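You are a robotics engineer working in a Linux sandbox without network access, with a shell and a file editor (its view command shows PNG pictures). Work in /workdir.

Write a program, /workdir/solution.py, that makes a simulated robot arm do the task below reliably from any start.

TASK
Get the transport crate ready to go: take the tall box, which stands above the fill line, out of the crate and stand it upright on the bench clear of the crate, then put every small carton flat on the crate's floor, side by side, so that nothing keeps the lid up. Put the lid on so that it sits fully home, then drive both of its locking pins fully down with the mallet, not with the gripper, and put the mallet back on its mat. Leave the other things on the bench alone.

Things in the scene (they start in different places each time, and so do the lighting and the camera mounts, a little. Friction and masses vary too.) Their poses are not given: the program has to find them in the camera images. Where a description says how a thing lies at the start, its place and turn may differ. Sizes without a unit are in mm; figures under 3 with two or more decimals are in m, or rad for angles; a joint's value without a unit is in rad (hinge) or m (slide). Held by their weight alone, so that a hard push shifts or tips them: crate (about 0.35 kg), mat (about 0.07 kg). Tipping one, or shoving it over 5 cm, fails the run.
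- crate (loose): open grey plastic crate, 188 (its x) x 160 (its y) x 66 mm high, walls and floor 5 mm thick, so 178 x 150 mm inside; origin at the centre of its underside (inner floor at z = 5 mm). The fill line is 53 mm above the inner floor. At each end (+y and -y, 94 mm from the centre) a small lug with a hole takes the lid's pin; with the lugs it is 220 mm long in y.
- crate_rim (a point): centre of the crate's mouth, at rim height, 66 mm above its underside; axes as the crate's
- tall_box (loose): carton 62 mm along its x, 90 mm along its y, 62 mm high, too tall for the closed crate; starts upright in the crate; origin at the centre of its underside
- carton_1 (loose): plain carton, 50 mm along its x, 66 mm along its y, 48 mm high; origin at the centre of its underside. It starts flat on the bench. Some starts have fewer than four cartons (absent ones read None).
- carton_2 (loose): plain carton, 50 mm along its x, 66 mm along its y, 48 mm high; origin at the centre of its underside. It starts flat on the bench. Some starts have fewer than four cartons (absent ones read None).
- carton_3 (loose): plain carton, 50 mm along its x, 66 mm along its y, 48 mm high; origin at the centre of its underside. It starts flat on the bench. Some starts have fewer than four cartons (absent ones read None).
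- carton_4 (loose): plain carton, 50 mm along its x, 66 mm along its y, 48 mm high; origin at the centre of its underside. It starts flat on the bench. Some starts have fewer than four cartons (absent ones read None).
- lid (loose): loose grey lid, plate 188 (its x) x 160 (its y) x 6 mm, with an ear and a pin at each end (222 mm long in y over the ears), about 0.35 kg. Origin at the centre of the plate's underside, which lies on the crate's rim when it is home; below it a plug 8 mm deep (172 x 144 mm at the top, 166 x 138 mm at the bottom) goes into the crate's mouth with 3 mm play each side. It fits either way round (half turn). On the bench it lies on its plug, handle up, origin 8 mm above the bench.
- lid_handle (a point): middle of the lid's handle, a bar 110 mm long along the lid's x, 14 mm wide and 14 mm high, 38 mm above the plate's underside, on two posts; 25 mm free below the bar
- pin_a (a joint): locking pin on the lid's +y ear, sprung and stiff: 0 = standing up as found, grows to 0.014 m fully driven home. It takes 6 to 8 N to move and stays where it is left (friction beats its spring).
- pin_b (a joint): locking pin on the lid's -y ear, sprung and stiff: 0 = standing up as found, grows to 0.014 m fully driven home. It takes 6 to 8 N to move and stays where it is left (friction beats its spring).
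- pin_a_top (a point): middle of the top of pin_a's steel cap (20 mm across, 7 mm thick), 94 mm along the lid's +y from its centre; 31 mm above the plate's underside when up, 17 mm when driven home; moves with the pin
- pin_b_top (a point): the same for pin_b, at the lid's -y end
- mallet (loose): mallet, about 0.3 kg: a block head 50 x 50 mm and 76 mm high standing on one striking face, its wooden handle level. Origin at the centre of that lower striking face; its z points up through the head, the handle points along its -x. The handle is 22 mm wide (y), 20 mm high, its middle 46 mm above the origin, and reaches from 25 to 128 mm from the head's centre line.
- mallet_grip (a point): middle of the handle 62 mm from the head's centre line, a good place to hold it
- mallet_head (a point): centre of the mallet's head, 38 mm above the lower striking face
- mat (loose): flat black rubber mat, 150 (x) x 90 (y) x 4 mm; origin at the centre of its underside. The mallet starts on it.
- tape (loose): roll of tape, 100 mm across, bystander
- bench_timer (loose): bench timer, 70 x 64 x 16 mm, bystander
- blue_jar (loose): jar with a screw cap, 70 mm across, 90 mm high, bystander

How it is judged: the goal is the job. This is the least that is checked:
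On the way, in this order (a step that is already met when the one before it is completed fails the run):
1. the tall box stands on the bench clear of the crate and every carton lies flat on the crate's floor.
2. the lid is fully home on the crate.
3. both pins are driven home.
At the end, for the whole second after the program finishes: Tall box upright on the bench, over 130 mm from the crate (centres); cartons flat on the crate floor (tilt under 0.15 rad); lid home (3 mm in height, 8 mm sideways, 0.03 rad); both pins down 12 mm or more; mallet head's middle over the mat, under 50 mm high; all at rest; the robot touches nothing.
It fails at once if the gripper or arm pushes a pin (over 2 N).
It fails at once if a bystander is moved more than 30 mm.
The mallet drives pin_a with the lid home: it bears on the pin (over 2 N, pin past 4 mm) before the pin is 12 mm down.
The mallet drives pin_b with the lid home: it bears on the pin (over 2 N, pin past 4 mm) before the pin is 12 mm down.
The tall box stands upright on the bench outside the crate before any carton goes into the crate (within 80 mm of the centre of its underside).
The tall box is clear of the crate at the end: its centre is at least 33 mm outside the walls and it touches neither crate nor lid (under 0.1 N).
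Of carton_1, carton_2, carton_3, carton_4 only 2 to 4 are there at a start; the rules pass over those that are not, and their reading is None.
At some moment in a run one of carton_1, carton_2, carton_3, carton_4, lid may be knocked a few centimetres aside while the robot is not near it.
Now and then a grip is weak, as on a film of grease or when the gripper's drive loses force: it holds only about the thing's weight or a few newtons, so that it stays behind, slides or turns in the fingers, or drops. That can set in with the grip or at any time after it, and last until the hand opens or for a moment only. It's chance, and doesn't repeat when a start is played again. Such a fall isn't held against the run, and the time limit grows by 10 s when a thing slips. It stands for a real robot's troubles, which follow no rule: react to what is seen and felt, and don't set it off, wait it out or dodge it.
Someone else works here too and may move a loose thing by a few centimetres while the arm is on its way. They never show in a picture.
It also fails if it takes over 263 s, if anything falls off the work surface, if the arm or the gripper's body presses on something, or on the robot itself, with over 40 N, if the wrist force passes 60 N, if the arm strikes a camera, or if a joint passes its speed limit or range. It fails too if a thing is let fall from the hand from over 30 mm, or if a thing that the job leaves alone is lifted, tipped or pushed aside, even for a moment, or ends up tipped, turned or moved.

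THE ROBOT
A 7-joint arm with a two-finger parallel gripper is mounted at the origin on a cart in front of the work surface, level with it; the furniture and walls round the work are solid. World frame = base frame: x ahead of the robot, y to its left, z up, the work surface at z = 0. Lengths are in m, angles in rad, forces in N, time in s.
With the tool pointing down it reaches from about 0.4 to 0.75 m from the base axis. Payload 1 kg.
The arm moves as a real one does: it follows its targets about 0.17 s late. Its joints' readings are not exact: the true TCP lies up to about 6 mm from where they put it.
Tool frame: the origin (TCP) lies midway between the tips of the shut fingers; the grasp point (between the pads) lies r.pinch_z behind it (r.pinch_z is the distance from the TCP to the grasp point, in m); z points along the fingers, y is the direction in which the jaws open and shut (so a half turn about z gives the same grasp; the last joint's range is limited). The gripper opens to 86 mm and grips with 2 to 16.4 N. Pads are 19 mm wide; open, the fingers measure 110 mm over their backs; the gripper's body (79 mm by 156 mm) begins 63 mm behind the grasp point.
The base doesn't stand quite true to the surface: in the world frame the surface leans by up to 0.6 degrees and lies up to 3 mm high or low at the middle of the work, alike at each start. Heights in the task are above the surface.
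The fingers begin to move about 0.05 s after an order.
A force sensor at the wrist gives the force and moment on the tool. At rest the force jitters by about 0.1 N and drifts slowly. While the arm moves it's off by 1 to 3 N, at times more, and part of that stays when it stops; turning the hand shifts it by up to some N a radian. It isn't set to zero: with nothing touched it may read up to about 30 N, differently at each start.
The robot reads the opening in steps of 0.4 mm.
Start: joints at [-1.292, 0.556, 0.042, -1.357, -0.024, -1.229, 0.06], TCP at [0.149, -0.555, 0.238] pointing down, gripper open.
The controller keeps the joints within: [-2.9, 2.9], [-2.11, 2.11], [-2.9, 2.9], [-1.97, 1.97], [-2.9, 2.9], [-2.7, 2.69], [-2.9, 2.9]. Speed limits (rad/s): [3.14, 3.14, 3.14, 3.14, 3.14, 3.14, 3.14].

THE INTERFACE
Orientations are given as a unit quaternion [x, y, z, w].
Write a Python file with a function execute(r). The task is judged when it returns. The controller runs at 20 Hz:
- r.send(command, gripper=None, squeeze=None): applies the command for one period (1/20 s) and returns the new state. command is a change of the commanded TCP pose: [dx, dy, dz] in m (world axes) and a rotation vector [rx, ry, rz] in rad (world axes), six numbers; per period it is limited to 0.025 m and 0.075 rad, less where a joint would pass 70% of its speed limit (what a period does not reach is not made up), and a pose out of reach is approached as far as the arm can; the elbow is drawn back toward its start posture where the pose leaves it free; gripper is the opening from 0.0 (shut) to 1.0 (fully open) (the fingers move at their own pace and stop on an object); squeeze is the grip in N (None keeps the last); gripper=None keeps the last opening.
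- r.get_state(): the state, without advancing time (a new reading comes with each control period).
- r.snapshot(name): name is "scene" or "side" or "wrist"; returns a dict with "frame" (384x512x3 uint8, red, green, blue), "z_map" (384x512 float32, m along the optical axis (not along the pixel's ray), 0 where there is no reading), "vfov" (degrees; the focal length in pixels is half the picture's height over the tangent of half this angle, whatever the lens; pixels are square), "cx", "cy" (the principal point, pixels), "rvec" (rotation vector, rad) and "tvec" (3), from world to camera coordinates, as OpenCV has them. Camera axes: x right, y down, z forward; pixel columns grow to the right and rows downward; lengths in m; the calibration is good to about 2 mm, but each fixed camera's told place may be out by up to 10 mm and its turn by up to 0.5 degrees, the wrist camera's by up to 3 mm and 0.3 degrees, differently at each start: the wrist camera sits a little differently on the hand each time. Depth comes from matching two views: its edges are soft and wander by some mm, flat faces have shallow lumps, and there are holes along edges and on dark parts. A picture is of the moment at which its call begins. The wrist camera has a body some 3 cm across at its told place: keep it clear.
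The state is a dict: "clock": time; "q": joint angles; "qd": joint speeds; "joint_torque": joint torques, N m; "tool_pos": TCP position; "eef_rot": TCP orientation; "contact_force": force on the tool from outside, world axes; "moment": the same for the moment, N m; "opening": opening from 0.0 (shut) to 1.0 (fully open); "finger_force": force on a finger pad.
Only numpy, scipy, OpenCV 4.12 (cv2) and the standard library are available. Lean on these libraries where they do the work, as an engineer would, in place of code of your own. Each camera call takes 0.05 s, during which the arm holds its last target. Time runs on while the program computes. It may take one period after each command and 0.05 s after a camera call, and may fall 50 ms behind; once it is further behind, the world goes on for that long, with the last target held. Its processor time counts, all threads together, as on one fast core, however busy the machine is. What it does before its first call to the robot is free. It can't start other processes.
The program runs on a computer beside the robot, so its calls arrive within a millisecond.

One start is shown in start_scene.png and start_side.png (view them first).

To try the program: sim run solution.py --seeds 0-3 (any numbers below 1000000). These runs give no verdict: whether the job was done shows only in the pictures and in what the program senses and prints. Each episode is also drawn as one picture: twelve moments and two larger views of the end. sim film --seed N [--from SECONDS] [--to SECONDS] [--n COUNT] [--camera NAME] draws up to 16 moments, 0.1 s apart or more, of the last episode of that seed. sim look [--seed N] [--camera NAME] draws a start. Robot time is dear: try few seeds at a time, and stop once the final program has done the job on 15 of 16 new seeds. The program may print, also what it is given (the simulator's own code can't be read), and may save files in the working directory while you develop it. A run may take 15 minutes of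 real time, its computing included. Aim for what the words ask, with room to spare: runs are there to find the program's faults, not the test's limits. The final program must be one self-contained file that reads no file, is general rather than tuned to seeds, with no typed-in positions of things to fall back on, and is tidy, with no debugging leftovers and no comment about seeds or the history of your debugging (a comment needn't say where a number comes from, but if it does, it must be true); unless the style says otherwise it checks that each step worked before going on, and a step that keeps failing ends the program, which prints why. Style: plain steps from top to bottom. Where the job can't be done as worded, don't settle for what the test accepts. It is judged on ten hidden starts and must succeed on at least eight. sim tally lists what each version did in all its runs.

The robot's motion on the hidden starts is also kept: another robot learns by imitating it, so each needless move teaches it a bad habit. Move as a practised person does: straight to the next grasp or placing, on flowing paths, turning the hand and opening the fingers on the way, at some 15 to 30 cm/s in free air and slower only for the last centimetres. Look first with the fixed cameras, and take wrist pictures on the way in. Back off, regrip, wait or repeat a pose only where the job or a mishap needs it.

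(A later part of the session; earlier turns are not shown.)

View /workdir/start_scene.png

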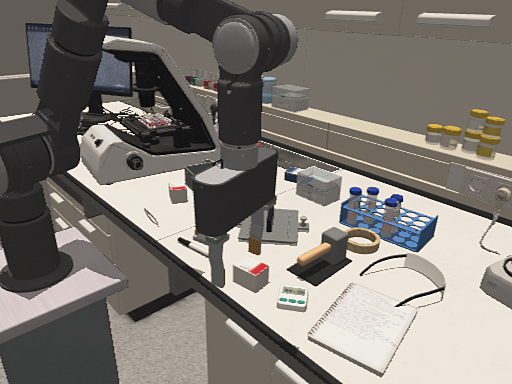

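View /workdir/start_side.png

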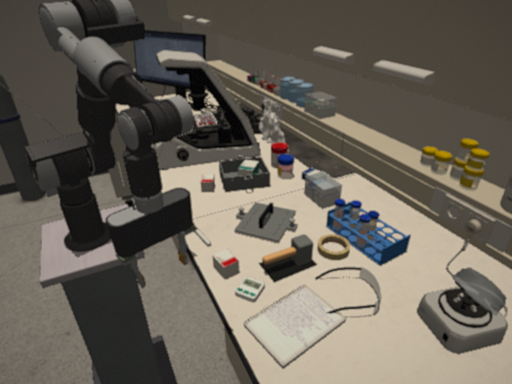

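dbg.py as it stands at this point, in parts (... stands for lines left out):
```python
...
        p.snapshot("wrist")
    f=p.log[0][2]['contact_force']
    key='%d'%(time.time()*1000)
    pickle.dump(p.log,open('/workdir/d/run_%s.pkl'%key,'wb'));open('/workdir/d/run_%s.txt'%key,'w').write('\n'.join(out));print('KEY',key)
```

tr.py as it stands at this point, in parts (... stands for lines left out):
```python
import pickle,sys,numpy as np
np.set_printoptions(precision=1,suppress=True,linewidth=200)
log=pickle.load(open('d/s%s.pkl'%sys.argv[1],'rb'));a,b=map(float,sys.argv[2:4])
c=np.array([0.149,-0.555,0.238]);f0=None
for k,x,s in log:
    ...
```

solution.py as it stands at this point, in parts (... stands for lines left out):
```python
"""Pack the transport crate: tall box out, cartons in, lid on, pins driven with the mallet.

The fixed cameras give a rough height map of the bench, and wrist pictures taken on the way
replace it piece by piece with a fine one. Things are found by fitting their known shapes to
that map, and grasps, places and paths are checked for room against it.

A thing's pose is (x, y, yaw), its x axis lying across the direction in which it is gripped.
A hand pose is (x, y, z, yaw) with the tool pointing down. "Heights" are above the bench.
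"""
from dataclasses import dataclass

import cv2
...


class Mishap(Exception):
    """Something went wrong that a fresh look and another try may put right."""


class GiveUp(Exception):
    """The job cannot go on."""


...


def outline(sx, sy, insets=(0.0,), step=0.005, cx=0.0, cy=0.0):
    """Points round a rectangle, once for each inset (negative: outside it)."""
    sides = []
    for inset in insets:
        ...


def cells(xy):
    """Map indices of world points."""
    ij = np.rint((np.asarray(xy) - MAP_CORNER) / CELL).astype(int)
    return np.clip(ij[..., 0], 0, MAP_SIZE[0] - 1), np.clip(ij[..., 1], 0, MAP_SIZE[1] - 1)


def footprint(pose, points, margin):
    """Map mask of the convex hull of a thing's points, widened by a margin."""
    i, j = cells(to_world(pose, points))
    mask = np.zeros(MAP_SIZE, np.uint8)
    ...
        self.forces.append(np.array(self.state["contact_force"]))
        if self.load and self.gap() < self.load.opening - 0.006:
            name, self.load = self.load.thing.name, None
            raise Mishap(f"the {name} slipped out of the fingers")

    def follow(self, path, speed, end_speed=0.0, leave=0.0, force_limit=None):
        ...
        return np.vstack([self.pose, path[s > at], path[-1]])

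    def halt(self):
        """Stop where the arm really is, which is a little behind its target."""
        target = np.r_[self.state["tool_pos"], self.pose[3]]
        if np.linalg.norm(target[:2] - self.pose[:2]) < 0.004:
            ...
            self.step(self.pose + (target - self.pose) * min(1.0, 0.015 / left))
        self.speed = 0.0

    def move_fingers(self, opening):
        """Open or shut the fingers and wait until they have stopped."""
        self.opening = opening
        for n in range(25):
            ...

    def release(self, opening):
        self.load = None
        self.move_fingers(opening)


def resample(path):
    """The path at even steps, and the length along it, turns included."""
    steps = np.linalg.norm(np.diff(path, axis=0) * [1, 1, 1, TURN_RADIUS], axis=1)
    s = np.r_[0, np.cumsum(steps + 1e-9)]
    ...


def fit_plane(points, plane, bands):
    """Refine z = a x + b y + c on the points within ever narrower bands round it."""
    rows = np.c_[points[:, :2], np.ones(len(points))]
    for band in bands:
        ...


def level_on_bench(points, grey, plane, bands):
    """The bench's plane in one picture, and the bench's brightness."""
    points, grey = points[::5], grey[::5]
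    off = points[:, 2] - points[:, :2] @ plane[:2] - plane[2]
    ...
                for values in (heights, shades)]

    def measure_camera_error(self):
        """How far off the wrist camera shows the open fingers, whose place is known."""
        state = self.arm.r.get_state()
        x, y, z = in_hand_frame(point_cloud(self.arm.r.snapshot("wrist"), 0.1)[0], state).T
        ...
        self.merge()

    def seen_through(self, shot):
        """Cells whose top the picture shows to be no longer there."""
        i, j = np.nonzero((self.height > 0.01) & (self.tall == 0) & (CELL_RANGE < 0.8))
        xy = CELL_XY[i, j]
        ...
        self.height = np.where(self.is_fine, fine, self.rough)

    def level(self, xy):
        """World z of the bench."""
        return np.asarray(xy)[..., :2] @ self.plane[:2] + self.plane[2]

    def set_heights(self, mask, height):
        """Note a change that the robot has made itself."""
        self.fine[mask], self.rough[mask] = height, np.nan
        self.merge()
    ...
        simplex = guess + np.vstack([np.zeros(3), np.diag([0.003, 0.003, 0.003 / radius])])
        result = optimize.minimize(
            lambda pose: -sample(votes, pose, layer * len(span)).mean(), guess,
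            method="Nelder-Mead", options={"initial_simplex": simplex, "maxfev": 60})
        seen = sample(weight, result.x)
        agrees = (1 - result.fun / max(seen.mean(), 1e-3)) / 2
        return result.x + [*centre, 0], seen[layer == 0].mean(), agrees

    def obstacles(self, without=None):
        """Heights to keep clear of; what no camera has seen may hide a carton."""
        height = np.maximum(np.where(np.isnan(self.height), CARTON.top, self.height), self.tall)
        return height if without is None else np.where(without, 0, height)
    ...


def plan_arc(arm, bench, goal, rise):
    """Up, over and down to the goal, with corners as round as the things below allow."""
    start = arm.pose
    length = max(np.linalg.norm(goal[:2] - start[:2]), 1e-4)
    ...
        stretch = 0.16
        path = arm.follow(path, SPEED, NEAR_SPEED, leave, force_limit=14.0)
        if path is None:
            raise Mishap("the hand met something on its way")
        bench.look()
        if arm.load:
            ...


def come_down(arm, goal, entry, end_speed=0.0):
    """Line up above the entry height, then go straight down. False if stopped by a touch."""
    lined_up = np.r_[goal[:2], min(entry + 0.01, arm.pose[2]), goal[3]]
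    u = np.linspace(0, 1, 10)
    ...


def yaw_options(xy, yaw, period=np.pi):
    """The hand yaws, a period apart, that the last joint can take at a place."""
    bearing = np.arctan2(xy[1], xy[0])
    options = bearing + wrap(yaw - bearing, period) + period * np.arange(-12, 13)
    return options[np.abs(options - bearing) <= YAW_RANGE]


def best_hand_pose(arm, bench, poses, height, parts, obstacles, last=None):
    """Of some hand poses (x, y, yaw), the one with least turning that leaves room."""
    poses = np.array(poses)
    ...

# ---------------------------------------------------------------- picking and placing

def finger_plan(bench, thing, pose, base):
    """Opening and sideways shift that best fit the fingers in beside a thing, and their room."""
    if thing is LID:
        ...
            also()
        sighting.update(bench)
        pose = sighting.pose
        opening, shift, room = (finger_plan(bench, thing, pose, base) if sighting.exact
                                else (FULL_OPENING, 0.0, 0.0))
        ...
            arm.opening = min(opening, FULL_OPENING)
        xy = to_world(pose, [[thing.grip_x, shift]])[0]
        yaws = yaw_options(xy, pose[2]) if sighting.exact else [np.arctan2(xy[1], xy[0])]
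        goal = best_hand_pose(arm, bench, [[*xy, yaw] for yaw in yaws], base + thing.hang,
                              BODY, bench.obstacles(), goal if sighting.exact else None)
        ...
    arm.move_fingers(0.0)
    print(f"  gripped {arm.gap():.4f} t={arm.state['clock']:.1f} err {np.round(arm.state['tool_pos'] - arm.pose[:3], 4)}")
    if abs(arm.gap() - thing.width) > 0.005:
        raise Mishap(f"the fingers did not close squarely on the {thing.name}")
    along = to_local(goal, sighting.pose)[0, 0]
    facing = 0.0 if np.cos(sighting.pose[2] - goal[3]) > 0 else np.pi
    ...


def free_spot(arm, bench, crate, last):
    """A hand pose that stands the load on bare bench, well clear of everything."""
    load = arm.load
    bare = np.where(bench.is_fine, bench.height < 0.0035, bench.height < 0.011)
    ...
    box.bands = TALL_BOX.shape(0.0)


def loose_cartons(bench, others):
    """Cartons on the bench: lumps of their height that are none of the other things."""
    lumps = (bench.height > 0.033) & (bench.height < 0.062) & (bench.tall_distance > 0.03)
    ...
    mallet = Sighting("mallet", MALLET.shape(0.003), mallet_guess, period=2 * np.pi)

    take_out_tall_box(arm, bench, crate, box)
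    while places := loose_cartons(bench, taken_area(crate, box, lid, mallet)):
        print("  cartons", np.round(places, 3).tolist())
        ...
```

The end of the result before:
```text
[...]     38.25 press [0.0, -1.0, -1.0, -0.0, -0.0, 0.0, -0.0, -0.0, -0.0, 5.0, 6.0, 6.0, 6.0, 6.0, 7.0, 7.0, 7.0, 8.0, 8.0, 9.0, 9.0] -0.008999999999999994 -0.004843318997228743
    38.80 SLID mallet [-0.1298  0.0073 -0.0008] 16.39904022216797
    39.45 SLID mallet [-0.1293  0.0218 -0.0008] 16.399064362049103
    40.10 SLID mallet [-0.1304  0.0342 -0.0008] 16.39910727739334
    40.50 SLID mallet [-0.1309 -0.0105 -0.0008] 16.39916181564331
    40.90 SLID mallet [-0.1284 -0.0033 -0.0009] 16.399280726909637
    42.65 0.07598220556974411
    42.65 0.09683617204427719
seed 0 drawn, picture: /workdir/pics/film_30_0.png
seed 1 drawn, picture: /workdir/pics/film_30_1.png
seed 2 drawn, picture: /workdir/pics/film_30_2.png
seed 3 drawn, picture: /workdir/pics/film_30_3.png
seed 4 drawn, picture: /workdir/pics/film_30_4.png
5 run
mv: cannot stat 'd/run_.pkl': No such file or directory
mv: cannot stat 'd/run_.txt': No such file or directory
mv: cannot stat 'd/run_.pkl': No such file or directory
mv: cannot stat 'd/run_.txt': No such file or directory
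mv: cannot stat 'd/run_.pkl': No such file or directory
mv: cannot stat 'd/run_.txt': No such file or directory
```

View /workdir/pics/film_30_4.png

View /workdir/pics/film_30_0.png

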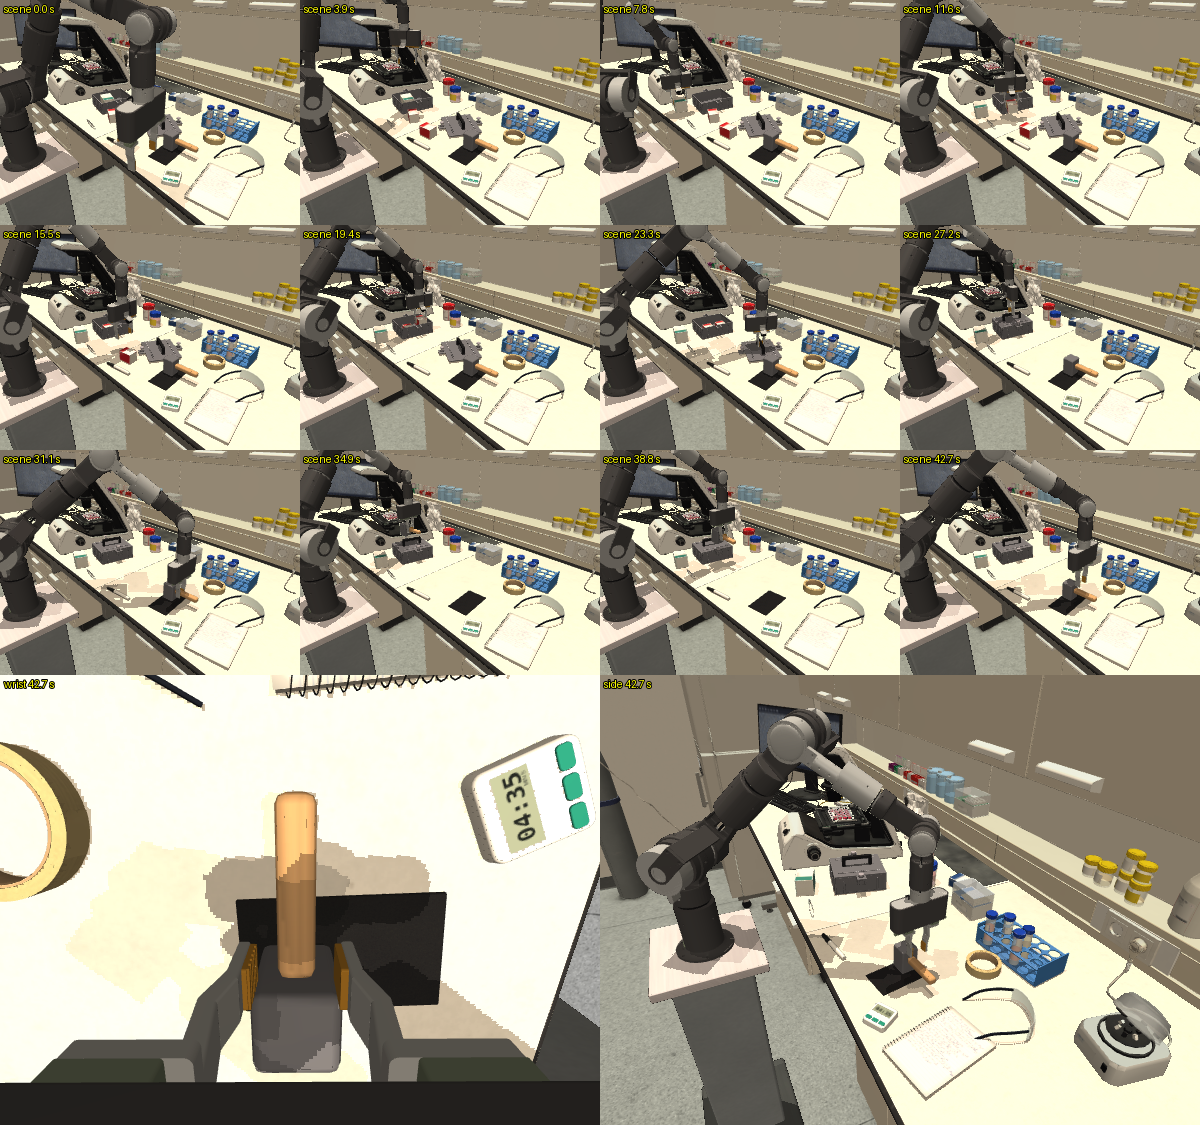

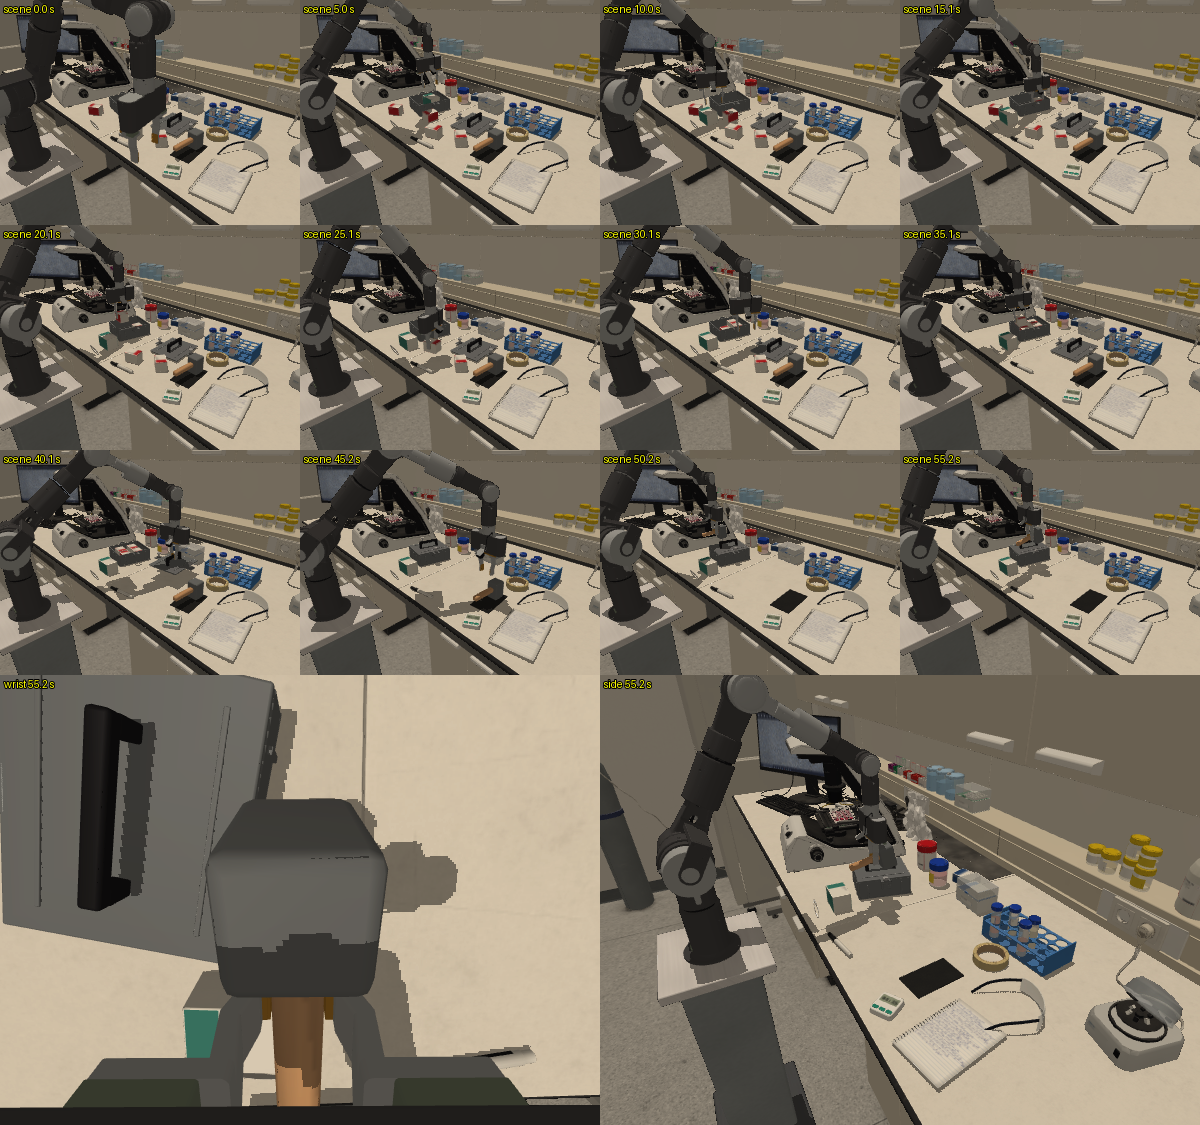

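```bash
cd /workdir; cp solution.py v1.py; cat > solution.py <<'E'
"""Pack the transport crate: tall box out, cartons in, lid on, pins driven with the mallet.

The fixed cameras give a rough height map of the bench, and wrist pictures taken on the way
replace it piece by piece with a fine one. Things are found by fitting their known shapes to
that map, and grasps, places and paths are checked for room against it.

A thing's pose is (x, y, yaw), with the fingers closing along its y. A hand pose is
(x, y, z, yaw). The hand's frame has x towards the wrist camera, y to the left and z up from
the TCP. "Heights" are measured from the bench, "z" in the world.
"""
from dataclasses import dataclass, replace
from functools import cached_property

import cv2
import numpy as np
from numpy.lib.stride_tricks import sliding_window_view
from scipy import ndimage, optimize
from scipy.spatial.transform import Rotation

cv2.setNumThreads(1)

PERIOD = 0.05
START_TCP = (0.149, -0.555, 0.238)     # the controller's first target
SPEED, NEAR_SPEED, TOUCH_SPEED = 0.28, 0.11, 0.03
ACCELERATION = 0.7
TURN_RADIUS = 0.2                      # a turn of 1 rad counts as this much path
PITCH_STEP = 0.035
YAW_RANGE = 2.3                        # hand yaw either side of the arm's bearing
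REACH = (0.41, 0.72)
FULL_OPENING = 0.086
SQUEEZE = 16.4
PAD_WIDTH = 0.019
PATH_GAP = 0.012                       # kept round whatever travels over the bench
LOOK_HEIGHT = 0.16
TIPPING_PITCH = 1.05                   # a box let go at this slant falls onto its next face
TRIES = 6

CELL = 0.002
MAP_CORNER = np.array([0.2, -0.65])
MAP_SIZE = (376, 600)
CELL_XY = MAP_CORNER + CELL * np.stack(np.indices(MAP_SIZE), -1)
CELL_RANGE = np.linalg.norm(CELL_XY, axis=-1)

RIM, FLOOR, FILL_LINE, MAT_TOP = 0.066, 0.005, 0.058, 0.004
CRATE_INSIDE = (0.178, 0.150)
LID_HOME = RIM - 0.008                 # height of the plug's underside
PIN_OFFSET, PIN_UP, PIN_DOWN = 0.094, RIM + 0.031, RIM + 0.017
PIN_HOME_FORCE = 11.5                  # clearly more than a moving pin takes


class Mishap(Exception):
    """Something went wrong that a fresh look and another try may put right."""


class GiveUp(Exception):
    """The job cannot go on."""


# ---------------------------------------------------------------- geometry

def to_world(poses, points):
    """World x, y of points given in the frame of one or many (x, y, ..., yaw) poses."""
    poses, points = np.asarray(poses)[..., None, :], np.asarray(points)
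    c, s = np.cos(poses[..., -1]), np.sin(poses[..., -1])
    return np.stack([poses[..., 0] + c * points[:, 0] - s * points[:, 1],
                     poses[..., 1] + s * points[:, 0] + c * points[:, 1]], -1)


def to_local(pose, points):
    return to_world([0, 0, -pose[-1]], np.atleast_2d(points)[:, :2] - pose[:2])


def pitched(points, angle):
    """Points in the hand's frame, turned about the TCP so that the +x side rises."""
    c, s = np.cos(angle), np.sin(angle)
    return points @ np.array([[c, 0, s], [0, 1, 0], [-s, 0, c]])


def wrap(angle, period=2 * np.pi):
    return (angle + period / 2) % period - period / 2


def bearing(poses):
    return np.arctan2(poses[..., 1], poses[..., 0])


def ease(u):
    u = np.clip(u, 0, 1)
    return u * u * (3 - 2 * u)


def patch(sx, sy, step=1.0, cx=0.0, cy=0.0):
    """Points that fill a rectangle; with the default step, its corners."""
    xs = cx + np.linspace(-sx / 2, sx / 2, int(np.ceil(sx / step)) + 1)
    ys = cy + np.linspace(-sy / 2, sy / 2, int(np.ceil(sy / step)) + 1)
    return np.stack(np.meshgrid(xs, ys), -1).reshape(-1, 2)


def outline(sx, sy, insets=(0.0,), step=0.005):
    """Points round a rectangle, once for each inset (negative: outside it)."""
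    sides = []
    for inset in insets:
        a, b = sx - 2 * inset, sy - 2 * inset
        for sign in (1, -1):
            sides += [patch(a, 0, step, 0.0, sign * b / 2), patch(0, b, step, sign * a / 2)]
    return np.vstack(sides)


def circle(radius, cx=0.0):
    angles = np.linspace(0, 2 * np.pi, 24, endpoint=False)
    return np.c_[cx + radius * np.cos(angles), radius * np.sin(angles)]


def at_z(points, z):
    return np.c_[points, np.full(len(points), z)]


def fit_plane(points, plane, bands):
    """Refine z = a x + b y + c on the points within ever narrower bands round it."""
    rows = np.c_[points[:, :2], np.ones(len(points))]
    for band in bands:
        off = points[:, 2] - rows @ plane
        near = np.abs(off) < band
        if near.sum() > 20:
            plane = plane + np.linalg.lstsq(rows[near], off[near], rcond=None)[0]
    return plane


def largest_plane(points):
    """The plane, no steeper than 45 degrees, on which most of the points lie."""
    rows = np.c_[points[:, :2], np.ones(len(points))]
    triples = np.random.default_rng(0).integers(len(points), size=(200, 3))
    planes = (np.linalg.pinv(rows[triples]) @ points[triples, 2:])[..., 0]
    support = (np.abs(rows @ planes.T - points[:, 2:]) < 0.0015).sum(0)
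    support[np.hypot(planes[:, 0], planes[:, 1]) > 1.0] = 0
    return fit_plane(points, planes[support.argmax()], (0.002, 0.002))


def cells(xy):
    """Map indices of world points."""
    ij = np.rint((np.asarray(xy)[..., :2] - MAP_CORNER) / CELL).astype(int)
    return np.clip(ij[..., 0], 0, MAP_SIZE[0] - 1), np.clip(ij[..., 1], 0, MAP_SIZE[1] - 1)


def disc(radius):
    size = 2 * int(round(radius / CELL)) + 1
    return cv2.getStructuringElement(cv2.MORPH_ELLIPSE, (size, size))


def morph(mask, operation, radius):
    return cv2.morphologyEx(mask.astype(np.uint8), operation, disc(radius)) > 0


def footprint(pose, points, margin=0.0):
    """Map mask of the convex hull of a thing's points, widened by a margin."""
    i, j = cells(to_world(pose, points))
    mask = np.zeros(MAP_SIZE, np.uint8)
    cv2.fillConvexPoly(mask, cv2.convexHull(np.c_[j, i].astype(np.int32)), 1)
    return morph(mask, cv2.MORPH_DILATE, margin)


def distance_to(mask):
    return cv2.distanceTransform((~mask).astype(np.uint8), cv2.DIST_L2, 5) * CELL


def blobs(mask, least_area):
    """The connected pieces of a mask as masks, largest first."""
    _, labels, stats, _ = cv2.connectedComponentsWithStats(mask.astype(np.uint8))
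    areas = stats[1:, cv2.CC_STAT_AREA] * CELL ** 2
    return [labels == k + 1 for k in np.argsort(-areas) if areas[k] > least_area]


# ---------------------------------------------------------------- the things and the hand

@dataclass(frozen=True)
class Block:
    """A level cuboid part of a thing."""
    sx: float
    sy: float
    underside: float
    top: float
    cx: float = 0.0
    cy: float = 0.0

    def points(self, step=1.0, inset=0.0):
        return patch(self.sx - 2 * inset, self.sy - 2 * inset, step, self.cx, self.cy)


@dataclass(frozen=True, eq=False)
class Thing:
    """A thing as it lies one way up. Heights are measured from its underside."""
    name: str
    blocks: tuple           # lowest first
    shape: list             # (points, lowest, highest) bands that the map should match
    width: float            # between the pads
    grip_height: float      # of the TCP
    grip_x: float = 0.0
    period: float = np.pi   # the turn after which it looks the same

    @cached_property
    def top(self):
        return max(block.top for block in self.blocks)

    @cached_property
    def undersides(self):
        return np.vstack([at_z(block.points(0.008), block.underside) for block in self.blocks])

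    def mask(self, pose, margin=0.0):
        blocks = [footprint(pose, block.points()) for block in self.blocks]
        return morph(np.any(blocks, axis=0), cv2.MORPH_DILATE, margin)


def flat_top(sx, sy, top, slack=0.004):
    """Bands for a level rectangle with a drop all round it."""
    return [(outline(sx, sy, (0.002, 0.006, 0.016)), top - slack, top + slack),
            (outline(sx, sy, (-0.003, -0.007)), -np.inf, top - slack)]


def beside_lugs(points):
    return points[np.abs(points[:, 0]) > 0.022]


def box(name, sx, sy, height):
    return Thing(name, (Block(sx, sy, 0.0, height),), flat_top(sx, sy, height), sy, height - 0.03)


def crosswise(thing):
    """The same box, to be gripped across its other sides."""
    return box(thing.name, thing.blocks[0].sy, thing.blocks[0].sx, thing.top)


def mallet(head_width, head_height, handle_top):
    beside = np.vstack([patch(0.09, 0.003, 0.003, -0.08, y) for y in (-0.016, 0.016)])
    shape = flat_top(0.05, head_width, head_height, 0.007) + [
        (patch(0.095, 0.014, 0.004, -0.078), handle_top - 0.007, handle_top + 0.006),
        (beside, -np.inf, handle_top - 0.007)]
    blocks = (Block(0.103, 0.022, handle_top - 0.02, handle_top, -0.0765),
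              Block(0.05, head_width, 0.0, head_height))
    return Thing("mallet", blocks, shape, 0.022, handle_top - 0.026, -0.041, 2 * np.pi)


TALL_BOX = box("tall box", 0.090, 0.062, 0.062)
CARTON = box("carton", 0.066, 0.050, 0.048)
MALLET = mallet(0.05, 0.076, 0.056)
LID = Thing("lid",
            (Block(0.188, 0.160, 0.0, 0.014), Block(0.034, 0.222, 0.008, 0.014),
             Block(0.02, 0.02, 0.014, 0.039, 0.0, PIN_OFFSET),
             Block(0.02, 0.02, 0.014, 0.039, 0.0, -PIN_OFFSET), Block(0.11, 0.014, 0.039, 0.053)),
            [(outline(0.188, 0.160, (0.002, 0.006), 0.008), 0.010, 0.018),
             (beside_lugs(outline(0.188, 0.160, (-0.003, -0.007), 0.008)), -np.inf, 0.010),
             (patch(0.104, 0.008, 0.003), 0.045, 0.058)], 0.014, 0.026)
CRATE = Thing("crate", (Block(0.192, 0.164, 0.0, RIM), Block(0.034, 0.220, 0.0, RIM)),
              [(outline(0.188, 0.160, (0.0025,), 0.003), RIM - 0.006, RIM + 0.005),
               (beside_lugs(outline(0.188, 0.160, (-0.0045, 0.0095))), -np.inf, RIM - 0.006)],
              0.0, 0.0)
MAT_SHADES = [(outline(0.15, 0.09, (0.004, 0.012, 0.03)), -np.inf, 0.38),
              (outline(0.15, 0.09, (-0.004, -0.01)), 0.38, np.inf)]
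WAYS_TO_LIE = {"tall box": (TALL_BOX, box("tall box", 0.062, 0.062, 0.090)),
               "carton": (CARTON, box("carton", 0.048, 0.050, 0.066)),
               "lid": (LID,),
               "mallet": (MALLET, mallet(0.05, 0.076, 0.040), mallet(0.076, 0.05, 0.036))}

# Carton places in the crate: two rows of two, with room for the fingers along the crate's x.
SLOTS = np.array([[0.038, 0.036], [-0.038, 0.036], [0.038, -0.036], [-0.038, -0.036]])

# Undersides of the gripper's body, the wrist camera and the wrist joint.
BODY = np.vstack([at_z(outline(0.079, 0.156, step=0.01), 0.074),
                  at_z(outline(0.079, 0.156, step=0.02), 0.125),
                  at_z(circle(0.018, 0.071), 0.125), at_z(circle(0.08), 0.27)])


def finger(side, face):
    """Points of one finger whose pad is at y = side * face: slim at the tip, thicker above."""
    return np.vstack([at_z(patch(PAD_WIDTH, thick, 0.003, 0.0, side * (face + thick / 2)), z)
                      for thick, z in ((0.007, 0.0), (0.012, 0.03))])


def fingers(opening):
    return np.vstack([finger(side, opening / 2) for side in (1, -1)])


@dataclass
class Load:
    """How a thing sits in the hand: its origin shifted from the TCP, then pitched by `turn`."""
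    thing: Thing
    facing: int             # 1 if its x runs along the hand's, else -1
    shift: np.ndarray
    turn: float
    opening: float

    def in_hand(self, points, pitch):
        return pitched(points * [self.facing, self.facing, 1] + self.shift, self.turn + pitch)

    def undersides(self, pitch):
        return self.in_hand(self.thing.undersides, pitch)

    def hang(self, pitch):
        """How far its lowest point is below the TCP."""
        return -self.undersides(pitch)[:, 2].min()

    def origin(self, pitch):
        return self.in_hand(np.zeros((1, 3)), pitch)[0]

    def top_faces(self, points, turn):
        """Points over its top faces if it were at that turn, z measured from those faces."""
        points = pitched(points, -turn) - self.shift
        x, y = self.facing * points[:, :2].T
        faces = np.vstack([points[(np.abs(x - b.cx) < b.sx / 2 - 0.005)
                                  & (np.abs(y - b.cy) < b.sy / 2 - 0.005)] - [0, 0, b.top]
                           for b in self.thing.blocks])
        return faces[np.abs(faces[:, 2] - np.median(faces[:, 2])) < 0.006] if len(faces) else faces

    def measured(self, points):
        """The load as wrist camera points in the hand's frame show it; None if they do not."""
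        points = points[::len(points) // 3000 + 1]

        def support(turn):
            z = self.top_faces(points, turn)[:, 2]
            return (np.abs(z - z.mean()) < 0.002).sum() if len(z) else 0

        turn = max(self.turn + np.linspace(-1, 1, 21), key=support)
        for _ in range(2):
            faces = self.top_faces(points, turn)
            if len(faces) < 30:
                return None
            plane = fit_plane(faces, np.array([0, 0, np.median(faces[:, 2])]), (0.006, 0.002))
            turn += np.arctan(plane[0])
        shift = self.shift + [0, 0, np.median(faces[:, 2])]

        # The edge nearest the camera shows whether it has slid along the pads.
        block = max(self.thing.blocks, key=lambda b: self.facing * b.cx + b.sx / 2)
        x, y, z = (pitched(points, -turn) - shift).T
        x = x[(np.abs(y) < block.sy / 2) & (np.abs(z - block.top) < 0.004)]
        slid = x.max() - self.facing * block.cx - block.sx / 2 if len(x) > 10 else 0.0
        return replace(self, turn=turn, shift=shift + [slid * (abs(slid) > 0.005), 0, 0])


# ---------------------------------------------------------------- the arm

def resample(path):
    """The path at even steps, and the length along it, turns included."""
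    steps = np.linalg.norm(np.diff(path, axis=0) * [1, 1, 1, TURN_RADIUS], axis=1)
    s = np.r_[0, np.cumsum(steps + 1e-9)]
    even = np.linspace(0, s[-1], int(s[-1] / 0.004) + 3)
    return np.stack([np.interp(even, s, column) for column in path.T], 1), even


def speed_limits(path, s, speed, end_speed):
    """Top speed at each point of a path: slower in bends, and braking in time for them."""
    heading = np.diff(path, axis=0) * [1, 1, 1, TURN_RADIUS] / s[1]
    bend = np.linalg.norm(np.diff(heading, axis=0), axis=1) / s[1]
    in_bends = np.clip(np.sqrt(ACCELERATION / (bend + 1e-6)), min(0.07, speed), speed)
    braking = 2 * ACCELERATION * s
    allowed = np.r_[speed, in_bends, end_speed] ** 2 + braking
    return np.sqrt(np.maximum(np.minimum.accumulate(allowed[::-1])[::-1] - braking, 0))


def hand_rotation(yaw, pitch):
    return Rotation.from_euler("ZY", [yaw, -pitch])


class Arm:
    """Keeps the commanded pose, moves smoothly, and feels for touches and for a lost load."""

    def __init__(self, r):
        self.r = r
        self.state = r.get_state()
        heading = Rotation.from_quat(self.state["eef_rot"]).apply([1, 0, 0])
        self.pose = np.array([*START_TCP, bearing(heading)])
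        self.speed = 0.0
        self.forces = [np.array(self.state["contact_force"])]
        self.load = None
        # The next opening and pitch are taken up on the way, once above the crate's rim.
        self.opening = self.next_opening = FULL_OPENING
        self.pitch = self.next_pitch = 0.0

    def gap(self):
        return self.state["opening"] * FULL_OPENING

    def step(self, pose):
        """One control period."""
        pitch = self.pitch
        if self.state["tool_pos"][2] > RIM + 0.005:
            self.opening = self.next_opening
            pitch += np.clip(self.next_pitch - pitch, -PITCH_STEP, PITCH_STEP)
        turn = hand_rotation(pose[3], pitch) * hand_rotation(self.pose[3], self.pitch).inv()
        self.state = self.r.send([*(pose - self.pose)[:3], *turn.as_rotvec()],
                                 self.opening / FULL_OPENING, SQUEEZE)
        self.pose, self.pitch = np.array(pose), pitch
        self.forces = self.forces[-3:] + [np.array(self.state["contact_force"])]
        if self.load and self.gap() < self.load.thing.width - 0.008:
            name, self.load = self.load.thing.name, None
            raise Mishap(f"the {name} slipped out of the fingers")

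    def follow(self, path, speed, end_speed=0.0, leave=0.0, force_limit=np.inf):
        """Move along a path, keeping the speed from the move before.

        Returns the rest of the path once only the length `leave` is left, or None if the tool
        was pushed up or aside by more than the force limit, in which case the arm stops.
        """
        if self.pitch or self.next_pitch:
            speed = min(speed, SPEED / 2)
        path, s = resample(np.vstack([self.pose, path]))
        limits = speed_limits(path, s, speed, end_speed)
        untouched, at = np.mean(self.forces, axis=0), 0.0
        while at < s[-1] - max(leave, end_speed * PERIOD):
            ahead = np.interp(at + self.speed * PERIOD / 2, s, limits)
            self.speed = max(min(self.speed + ACCELERATION * PERIOD, ahead), 0.015)
            at = min(at + self.speed * PERIOD, s[-1])
            self.step(np.array([np.interp(at, s, column) for column in path.T]))
            fx, fy, fz = self.forces[-1] - untouched
            if max(fz, np.hypot(fx, fy) - 2.0) > force_limit:
                self.halt()
                return None
        if at == s[-1]:
            self.speed = 0.0
        return np.vstack([self.pose, path[s > at], path[-1]])

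    def halt(self):
        """Stop where the arm really is, which is a little behind its target."""
        target = np.r_[self.state["tool_pos"], self.pose[3]]
        if np.linalg.norm(target[:2] - self.pose[:2]) < 0.005:
            target[:2] = self.pose[:2]
        while (left := np.linalg.norm(target - self.pose)) > 1e-6:
            self.step(self.pose + (target - self.pose) * min(1.0, 0.015 / left))
        self.speed = 0.0

    def rise(self, by, end_speed=0.0):
        self.follow([self.pose + [0, 0, by, 0]], NEAR_SPEED, end_speed)

    def move_fingers(self, opening):
        """Open or shut the fingers and wait until they have stopped."""
        self.opening = self.next_opening = min(opening, FULL_OPENING)
        self.speed = 0.0
        for n in range(25):
            before = self.gap()
            self.step(self.pose)
            if n >= 2 and abs(self.gap() - before) < 0.001:
                break

    def finish_shaping(self):
        """Wait, if need be, for the opening and the pitch that were taken up on the way."""
        for _ in range(60):
            opened = self.load or abs(self.gap() - self.next_opening) < 0.006
            if opened and abs(self.pitch - self.next_pitch) < PITCH_STEP:
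                break
            self.speed = 0.0
            self.step(self.pose)

    def release(self):
        self.load = None
        self.move_fingers(self.gap() + 0.014)
        self.next_pitch = 0.0

    def solids(self):
        """Points of the hand and its load, as they are now and as they are about to be."""
        parts = []
        for pitch in {self.pitch, (self.pitch + self.next_pitch) / 2, self.next_pitch}:
            parts += [pitched(np.vstack([BODY, fingers(self.gap())]), pitch),
                      self.load.undersides(pitch) if self.load else fingers(self.next_opening)]
        return np.vstack(parts)

    def hang(self):
        return self.load.hang(self.next_pitch)

    def poses_over(self, xy, yaws, beyond=0.0):
        """Hand poses (x, y, yaw) that put the load's origin over xy, or `beyond` it along its x."""
        back = self.load.origin(self.next_pitch)[0] - self.load.facing * beyond
        return np.c_[xy[0] - back * np.cos(yaws), xy[1] - back * np.sin(yaws), yaws]


# ---------------------------------------------------------------- the map of the bench

def focal_length(shot):
    return shot["z_map"].shape[0] / 2 / np.tan(np.radians(shot["vfov"]) / 2)


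def point_cloud(shot, slack, stride=1):
    """World points, brightness and saturation of the pixels that are not on depth edges."""
    depth = shot["z_map"]
    nearest = cv2.erode(np.where(depth > 0, depth, 9), np.ones((7, 7), np.uint8))
    farthest = cv2.dilate(depth, np.ones((3, 3), np.uint8))
    good = (depth > 0) & (np.maximum(depth - nearest, farthest - depth) < slack * depth)
    v, u = np.multiply(np.nonzero(good[::stride, ::stride]), stride)
    z, f = depth[v, u], focal_length(shot)
    points = np.stack([(u - shot["cx"]) / f * z, (v - shot["cy"]) / f * z, z], 1)
    points = (points - shot["tvec"]) @ Rotation.from_rotvec(shot["rvec"]).as_matrix()
    return (points, cv2.cvtColor(shot["frame"], cv2.COLOR_RGB2GRAY)[v, u],
            cv2.cvtColor(shot["frame"], cv2.COLOR_RGB2HSV)[v, u, 1] / 255)


def hand_axes(state):
    return Rotation.from_quat(state["eef_rot"]).as_matrix() * [1, -1, -1]


def bench_plane(points, grey, plane, bands):
    """The bench's plane in one picture, and the bench's brightness."""
    points, grey = points[::5], grey[::5]
    off = points[:, 2] - points[:, :2] @ plane[:2] - plane[2]
    near = (np.abs(off) < 0.025) & (np.linalg.norm(points[:, :2], axis=1) < REACH[1] + 0.1)
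    if near.sum() < 300:
        return plane, 255.0
    bright = np.percentile(grey[near], 80)
    near &= grey > 0.72 * bright
    found = fit_plane(points[near], plane + [0, 0, np.percentile(off[near], 35)], bands)
    return (found if np.abs(found[:2]).max() < 0.03 else plane), bright


def rasterize(xy, *layers):
    """For each layer of values the greatest in each map cell, NaN where there is none."""
    index = np.ravel_multi_index(cells(xy), MAP_SIZE)
    grids = np.full((len(layers), *MAP_SIZE), -9, np.float32)
    for grid, values in zip(grids, layers):
        np.maximum.at(grid.reshape(-1), index, values.astype(np.float32))
    grids[:, [0, -1]] = grids[:, :, [0, -1]] = -9
    return np.where(grids > -9, grids, np.nan)


def fill_holes(grid, radius):
    known = np.fmax(grid, -9)
    filled = np.where(known > -9, known, cv2.dilate(known, disc(radius)))
    return np.where(filled > -9, filled, np.nan)


def fit_shape(grid, bands, near, reach, period):
    """The pose within `reach` of `near` at which a shape's bands best match a map.

    Returns it with the share of the first band that has been seen, and the share of all seen
    points that agree with their bands.
    """
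    points = np.vstack([band[0] for band in bands])
    layer = np.concatenate([np.full(len(band[0]), k) for k, band in enumerate(bands)])
    radius = np.linalg.norm(points, axis=1).max()
    steps = int(np.ceil(reach / CELL / 2))
    half = 2 * (steps + int(radius / CELL / 2) + 2)
    centre = CELL_XY[cells(near)]
    span = CELL * np.arange(-half, half + 1)
    window = grid[np.ix_(*cells(centre + span[:, None]))]
    known = np.isfinite(window).astype(np.float32)
    weight = cv2.GaussianBlur(known, (0, 0), 0.8)
    votes = np.stack([cv2.GaussianBlur(2 * ((window > low) & (window <= high)) - known, (0, 0), 0.8)
                      for _, low, high in bands])
    votes, weight = votes / np.maximum(weight, 0.5), weight / np.maximum(weight, 0.5)

    # Try all shifts and turns on a coarse grid, then polish the best.
    few = slice(None, None, len(points) // 160 + 1)
    yaws = near[2] + np.linspace(-period / 2, period / 2, int(period * radius / 0.006) + 3)
    spots = np.rint((to_world(np.outer(yaws, [0, 0, 1]), points[few]) / CELL + half) / 2)
    i, j = np.moveaxis(spots.astype(int) - steps, -1, 0)
    shifted = sliding_window_view((100 * votes[:, ::2, ::2]).astype(np.int8),
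                                  (2 * steps + 1,) * 2, axis=(1, 2))
    scores = shifted[layer[few], i, j].sum(1, dtype=np.int16)
    k, i, j = np.unravel_index(scores.argmax(), scores.shape)
    guess = np.array([2 * CELL * (i - steps), 2 * CELL * (j - steps), yaws[k]])

    def sample(image, pose, rows=0):
        i, j = (to_world(pose, points) / CELL + half).T
        return ndimage.map_coordinates(image.reshape(-1, len(span)), [i + rows, j], order=1)

    simplex = guess + np.vstack([np.zeros(3), np.diag([0.003, 0.003, 0.003 / radius])])
    best = optimize.minimize(lambda pose: -sample(votes, pose, layer * len(span)).mean(), guess,
                             method="Nelder-Mead",
                             options={"initial_simplex": simplex, "maxfev": 60})
    seen = sample(weight, best.x)
    pose = np.r_[best.x[:2] + centre, near[2] + wrap(best.x[2] - near[2], period)]
    return pose, seen[layer == 0].mean(), (1 - best.fun / max(seen.mean(), 1e-3)) / 2


class Bench:
    """What is known of the bench: heights, shades (1 = bare bench) and saturation on a grid."""

    def __init__(self, arm):
        self.arm = arm
        self.plane = np.zeros(3)
        self.fine, self.saturation = np.full((2, *MAP_SIZE), np.nan, np.float32)
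        self.rough, self.shade = self.look_from_afar()
        self.tall = np.where(morph(self.rough > 0.1, cv2.MORPH_OPEN, 0.01), self.rough, 0)
        self.tall_distance = distance_to(self.tall > 0)
        self.camera_error = self.measure_camera_error()
        self.merge()

    def look_from_afar(self):
        """Heights and shades as the two fixed cameras see them."""
        found = []
        for name in ("scene", "side"):
            points, grey, _ = point_cloud(self.arm.r.snapshot(name), 0.06)
            plane, bright = bench_plane(points, grey, np.zeros(3), (0.025, 0.012, 0.006))
            height = points[:, 2] - points[:, :2] @ plane[:2] - plane[2]
            keep = (height > -0.02) & (height < 0.48)      # below the wall cupboards
            keep &= np.linalg.norm(points[:, :2] - self.arm.pose[:2], axis=1) > 0.13
            found.append(rasterize(points[keep], height[keep], grey[keep] / bright))
        return [fill_holes(grid, 0.006) for grid in np.fmax(*found)]

    def measure_camera_error(self):
        """How far off the wrist camera shows the open fingers, whose place is known."""
        state = self.arm.r.get_state()
        points = point_cloud(self.arm.r.snapshot("wrist"), 0.1)[0]
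        x, y, z = ((points - state["tool_pos"]) @ hand_axes(state)).T
        shank = (z > 0.045) & (z < 0.065) & (x > 0.003) & (x < 0.02) & (np.abs(y) < 0.07)
        front = np.median(x[shank])
        shank &= np.abs(x - front) < 0.001
        middle = np.mean([np.percentile(y[shank & (y * side > 0)], [5, 95]) for side in (1, -1)])
        return np.array([front - PAD_WIDTH / 2, middle, 0.0])

    def look(self):
        """Put a wrist picture into the map. Returns its points near the hand, in its frame."""
        state = self.arm.r.get_state()
        shot = self.arm.r.snapshot("wrist")
        points, grey, saturation = point_cloud(shot, 0.04, 2)
        axes = hand_axes(state)
        points -= axes @ self.camera_error
        local = (points - state["tool_pos"]) @ axes
        hand = (np.abs(local[:, :2]) < [0.05, 0.09]).all(1) & (local[:, 2] > -0.008)
        if self.arm.load:
            held = self.arm.load.undersides(0.0)
            hand |= ((np.abs(local[:, :2]) < np.abs(held[:, :2]).max(0) + 0.012).all(1)
                     & (local[:, 2] > held[:, 2].min() - 0.006))
        self.plane, bright = bench_plane(points[~hand], grey[~hand], self.plane,
                                         (0.004, 0.0025, 0.0015))
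        height = points[:, 2] - self.level(points)
        keep = ~hand & (height > -0.02)
        seen = rasterize(points[keep], height[keep], grey[keep] / bright, saturation[keep])

        gone = self.seen_through(shot)
        self.fine[gone] = self.rough[gone] = np.nan
        known = np.isfinite(seen[0])
        self.rough[morph(known, cv2.MORPH_DILATE, 0.004)] = np.nan
        known &= ~(self.fine > np.maximum(seen[0] + 0.008, 0.02))   # seen under an overhang
        for grid, new in zip((self.fine, self.shade, self.saturation), seen):
            np.copyto(grid, new, where=known)
        self.merge()
        return local[(np.abs(local) < [0.15, 0.12, 0.09]).all(1)]

    def seen_through(self, shot):
        """Cells whose top the picture shows to be no longer there."""
        i, j = np.nonzero((self.height > 0.01) & (self.tall == 0) & (CELL_RANGE < 0.8))
        tops = np.c_[CELL_XY[i, j], self.height[i, j] + self.level(CELL_XY[i, j])]
        x, y, z = (tops @ Rotation.from_rotvec(shot["rvec"]).as_matrix().T + shot["tvec"]).T
        scale = focal_length(shot) / np.maximum(z, 1e-3)
        depth = shot["z_map"]
        depth = np.where(depth > 0, depth, cv2.dilate(depth, np.ones((3, 3), np.uint8)))
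        depth = ndimage.map_coordinates(depth, [y * scale + shot["cy"], x * scale + shot["cx"]],
                                        order=0)
        gone = np.zeros(MAP_SIZE, bool)
        gone[i, j] = (z > 0.05) & (depth > z + 0.01)
        return gone

    def merge(self):
        fine = fill_holes(self.fine, 0.004)
        self.is_fine = np.isfinite(fine)
        self.height = np.where(self.is_fine, fine, self.rough)

    def level(self, xy):
        """World z of the bench."""
        return np.asarray(xy)[..., :2] @ self.plane[:2] + self.plane[2]

    def set_height(self, mask, height):
        """Note a change that the robot has made itself."""
        self.fine[mask], self.rough[mask] = height, np.nan
        self.merge()

    def obstacles(self):
        """Heights to keep clear of; what no camera has seen may hide a carton."""
        return np.maximum(np.where(np.isnan(self.height), CARTON.top, self.height), self.tall)


def room(poses, height, solids, obstacles):
    """Sideways room round the hand's points at each pose, with the TCP at a height."""
    least = np.full(len(poses), 0.1)
    levels = np.floor(solids[:, 2] / 0.01 + 0.01)
    for level in np.unique(levels):
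        points = solids[levels == level]
        distance = distance_to(obstacles > height + points[:, 2].min() - 0.004)
        least = np.minimum(least, distance[cells(to_world(poses, points))].min(-1))
    return least


# ---------------------------------------------------------------- finding things

@dataclass
class Sighting:
    """Where a thing lies, brought up to date from the map on request."""
    thing: Thing
    pose: np.ndarray
    base: float = 0.0               # height of its underside
    reach: float = 0.08             # how far round the last pose it is looked for
    agreement: float = 0.8          # the least that counts as a match
    slope: tuple = (0.0, 0.0)       # of its top, along the world's x and y
    right_way_up: bool = True
    exact: bool = False             # the wrist camera has made it out
    sure: bool = False              # ... and saw it well at the last update

    def fit(self, grid):
        if self.leans():
            grid = grid - (CELL_XY - self.pose[:2]) @ self.slope
        return fit_shape(grid - self.base, self.thing.shape, self.pose, self.reach,
                         self.thing.period)

    def move_to(self, pose):
        self.base += (pose - self.pose)[:2] @ self.slope
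        self.pose, self.exact = pose, True

    def update(self, bench):
        pose, seen, agrees = self.fit(bench.fine)
        found = seen > 0.45 and agrees > self.agreement
        self.sure = found and seen > 0.7
        if found:
            self.move_to(pose)
        return found

    def confirm(self):
        if not self.sure:
            raise Mishap(f"the {self.thing.name} is not lying as it was last seen")

    def leans(self):
        return any(self.slope)

    def stands_on(self, height):
        return self.right_way_up and not self.leans() and abs(self.base - height) < 0.003

    def turn_crosswise(self):
        self.thing, self.pose = crosswise(self.thing), self.pose + [0, 0, np.pi / 2]


def densest(mask, size):
    """Centre of the square of a given size, within reach, that holds most of a mask."""
    n = int(size / CELL)
    density = cv2.blur(cv2.blur(mask.astype(np.float32), (n, n)), (n // 2, n // 2))
    density[CELL_RANGE > REACH[1]] = 0
    return np.r_[CELL_XY[np.unravel_index(density.argmax(), MAP_SIZE)], 0.0]


class Scene:
    """The arm, the map, and what is known of the job's things."""

    def __init__(self, r):
        self.arm = Arm(r)
        self.bench = bench = Bench(self.arm)

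        # To the fixed cameras the crate, the lid and the mallet are grey at different heights.
        grey, height = (bench.shade < 0.6) & (bench.tall_distance > 0.02), bench.height
        crate = densest(grey & (height > 0.03) & (height < 0.08), 0.17)
        grey &= ~footprint(crate, circle(0.115))
        lid = densest(grey & (height > 0.006) & (height < 0.04), 0.16)
        head = densest(grey & (height > 0.065) & (height < 0.095), 0.045)

        self.crate = Sighting(CRATE, crate, agreement=0.74)
        self.tall_box = Sighting(TALL_BOX, crate.copy(), FLOOR, reach=0.05, agreement=0.85)
        self.lid = Sighting(LID, lid)
        self.mallet = Sighting(MALLET, head, MAT_TOP - 0.001)
        self.mat = head.copy()
        self.carton = None          # the one being dealt with
        self.pins_up = [1, -1]      # the crate's ends, as signs of its y
        self.lifted = None          # the thing last lifted, until it is seen to be down again
        self.without_lifted = None  # the heights on the bench while it was in the hand


def find_fallen(scene):
    """Find the thing last lifted, however it lies now: it is what has appeared on the map."""
    bench, sighting = scene.bench, scene.lifted
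    new = bench.is_fine & (bench.height > np.nan_to_num(scene.without_lifted) + 0.005)
    new &= (np.linalg.norm(CELL_XY - scene.arm.pose[:2], axis=-1) < 0.3) & (bench.tall == 0)
    new = morph(morph(new, cv2.MORPH_OPEN, 0.006), cv2.MORPH_CLOSE, 0.01)
    matches = []
    for blob in blobs(new, 0.001)[:2]:
        points = np.c_[CELL_XY[blob], bench.fine[blob]][np.isfinite(bench.fine[blob])]
        centre = points[:, :2].mean(0)
        plane = largest_plane(points[::len(points) // 1000 + 1] - [*centre, 0])
        slope = tuple(plane[:2]) if np.hypot(*plane[:2]) > 0.03 else (0.0, 0.0)
        for thing in WAYS_TO_LIE[sighting.thing.name]:
            for top in {block.top for block in thing.blocks}:
                trial = Sighting(thing, np.r_[centre, 0.0], plane[2] - top, slope=slope)
                pose, seen, agrees = trial.fit(bench.fine)
                trial.move_to(pose)
                if seen > 0.5 and agrees > 0.7 and trial.base > -0.008:
                    matches.append((agrees, trial))
    if not matches:
        raise Mishap(f"the {sighting.thing.name} cannot be made out where it fell")
    found = max(matches, key=lambda match: match[0])[1]
    sighting.thing, sighting.pose, sighting.slope = found.thing, found.pose, found.slope
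    sighting.base, sighting.agreement = found.base, 0.7
    if len(found.thing.blocks) == 1:    # a box: its top is the face with the coloured band
        face = cells(to_world(found.pose, found.thing.blocks[0].points(0.003, 0.004)))
        sighting.right_way_up = (found.thing in (TALL_BOX, CARTON)
                                 and 0.08 < np.mean(bench.saturation[face] > 0.42) < 0.6)
    scene.lifted = None


def carton_lumps(bench, where):
    """Middles of the lumps that are about as high as a carton."""
    lumps = (bench.height > 0.033) & (bench.height < 0.062) & where
    return [CELL_XY[blob].mean(0) for blob in blobs(morph(lumps, cv2.MORPH_OPEN, 0.012), 0.0009)]


def loose_cartons(scene):
    bench = scene.bench
    others = (CRATE.mask(scene.crate.pose, 0.004) | TALL_BOX.mask(scene.tall_box.pose, 0.006)
              | footprint(scene.lid.pose, circle(0.06))
              | footprint(scene.mallet.pose, circle(0.04)))
    return carton_lumps(bench, ~others & (bench.tall_distance > 0.03)
                        & (CELL_RANGE < REACH[1] + 0.02))


def find_mat(scene):
    """Fit the mat, which is thin and black. True if it was made out."""
    bench = scene.bench
    shades = np.where(bench.fine < 0.0015, 1.0, np.where(bench.fine < 0.009, bench.shade, np.nan))
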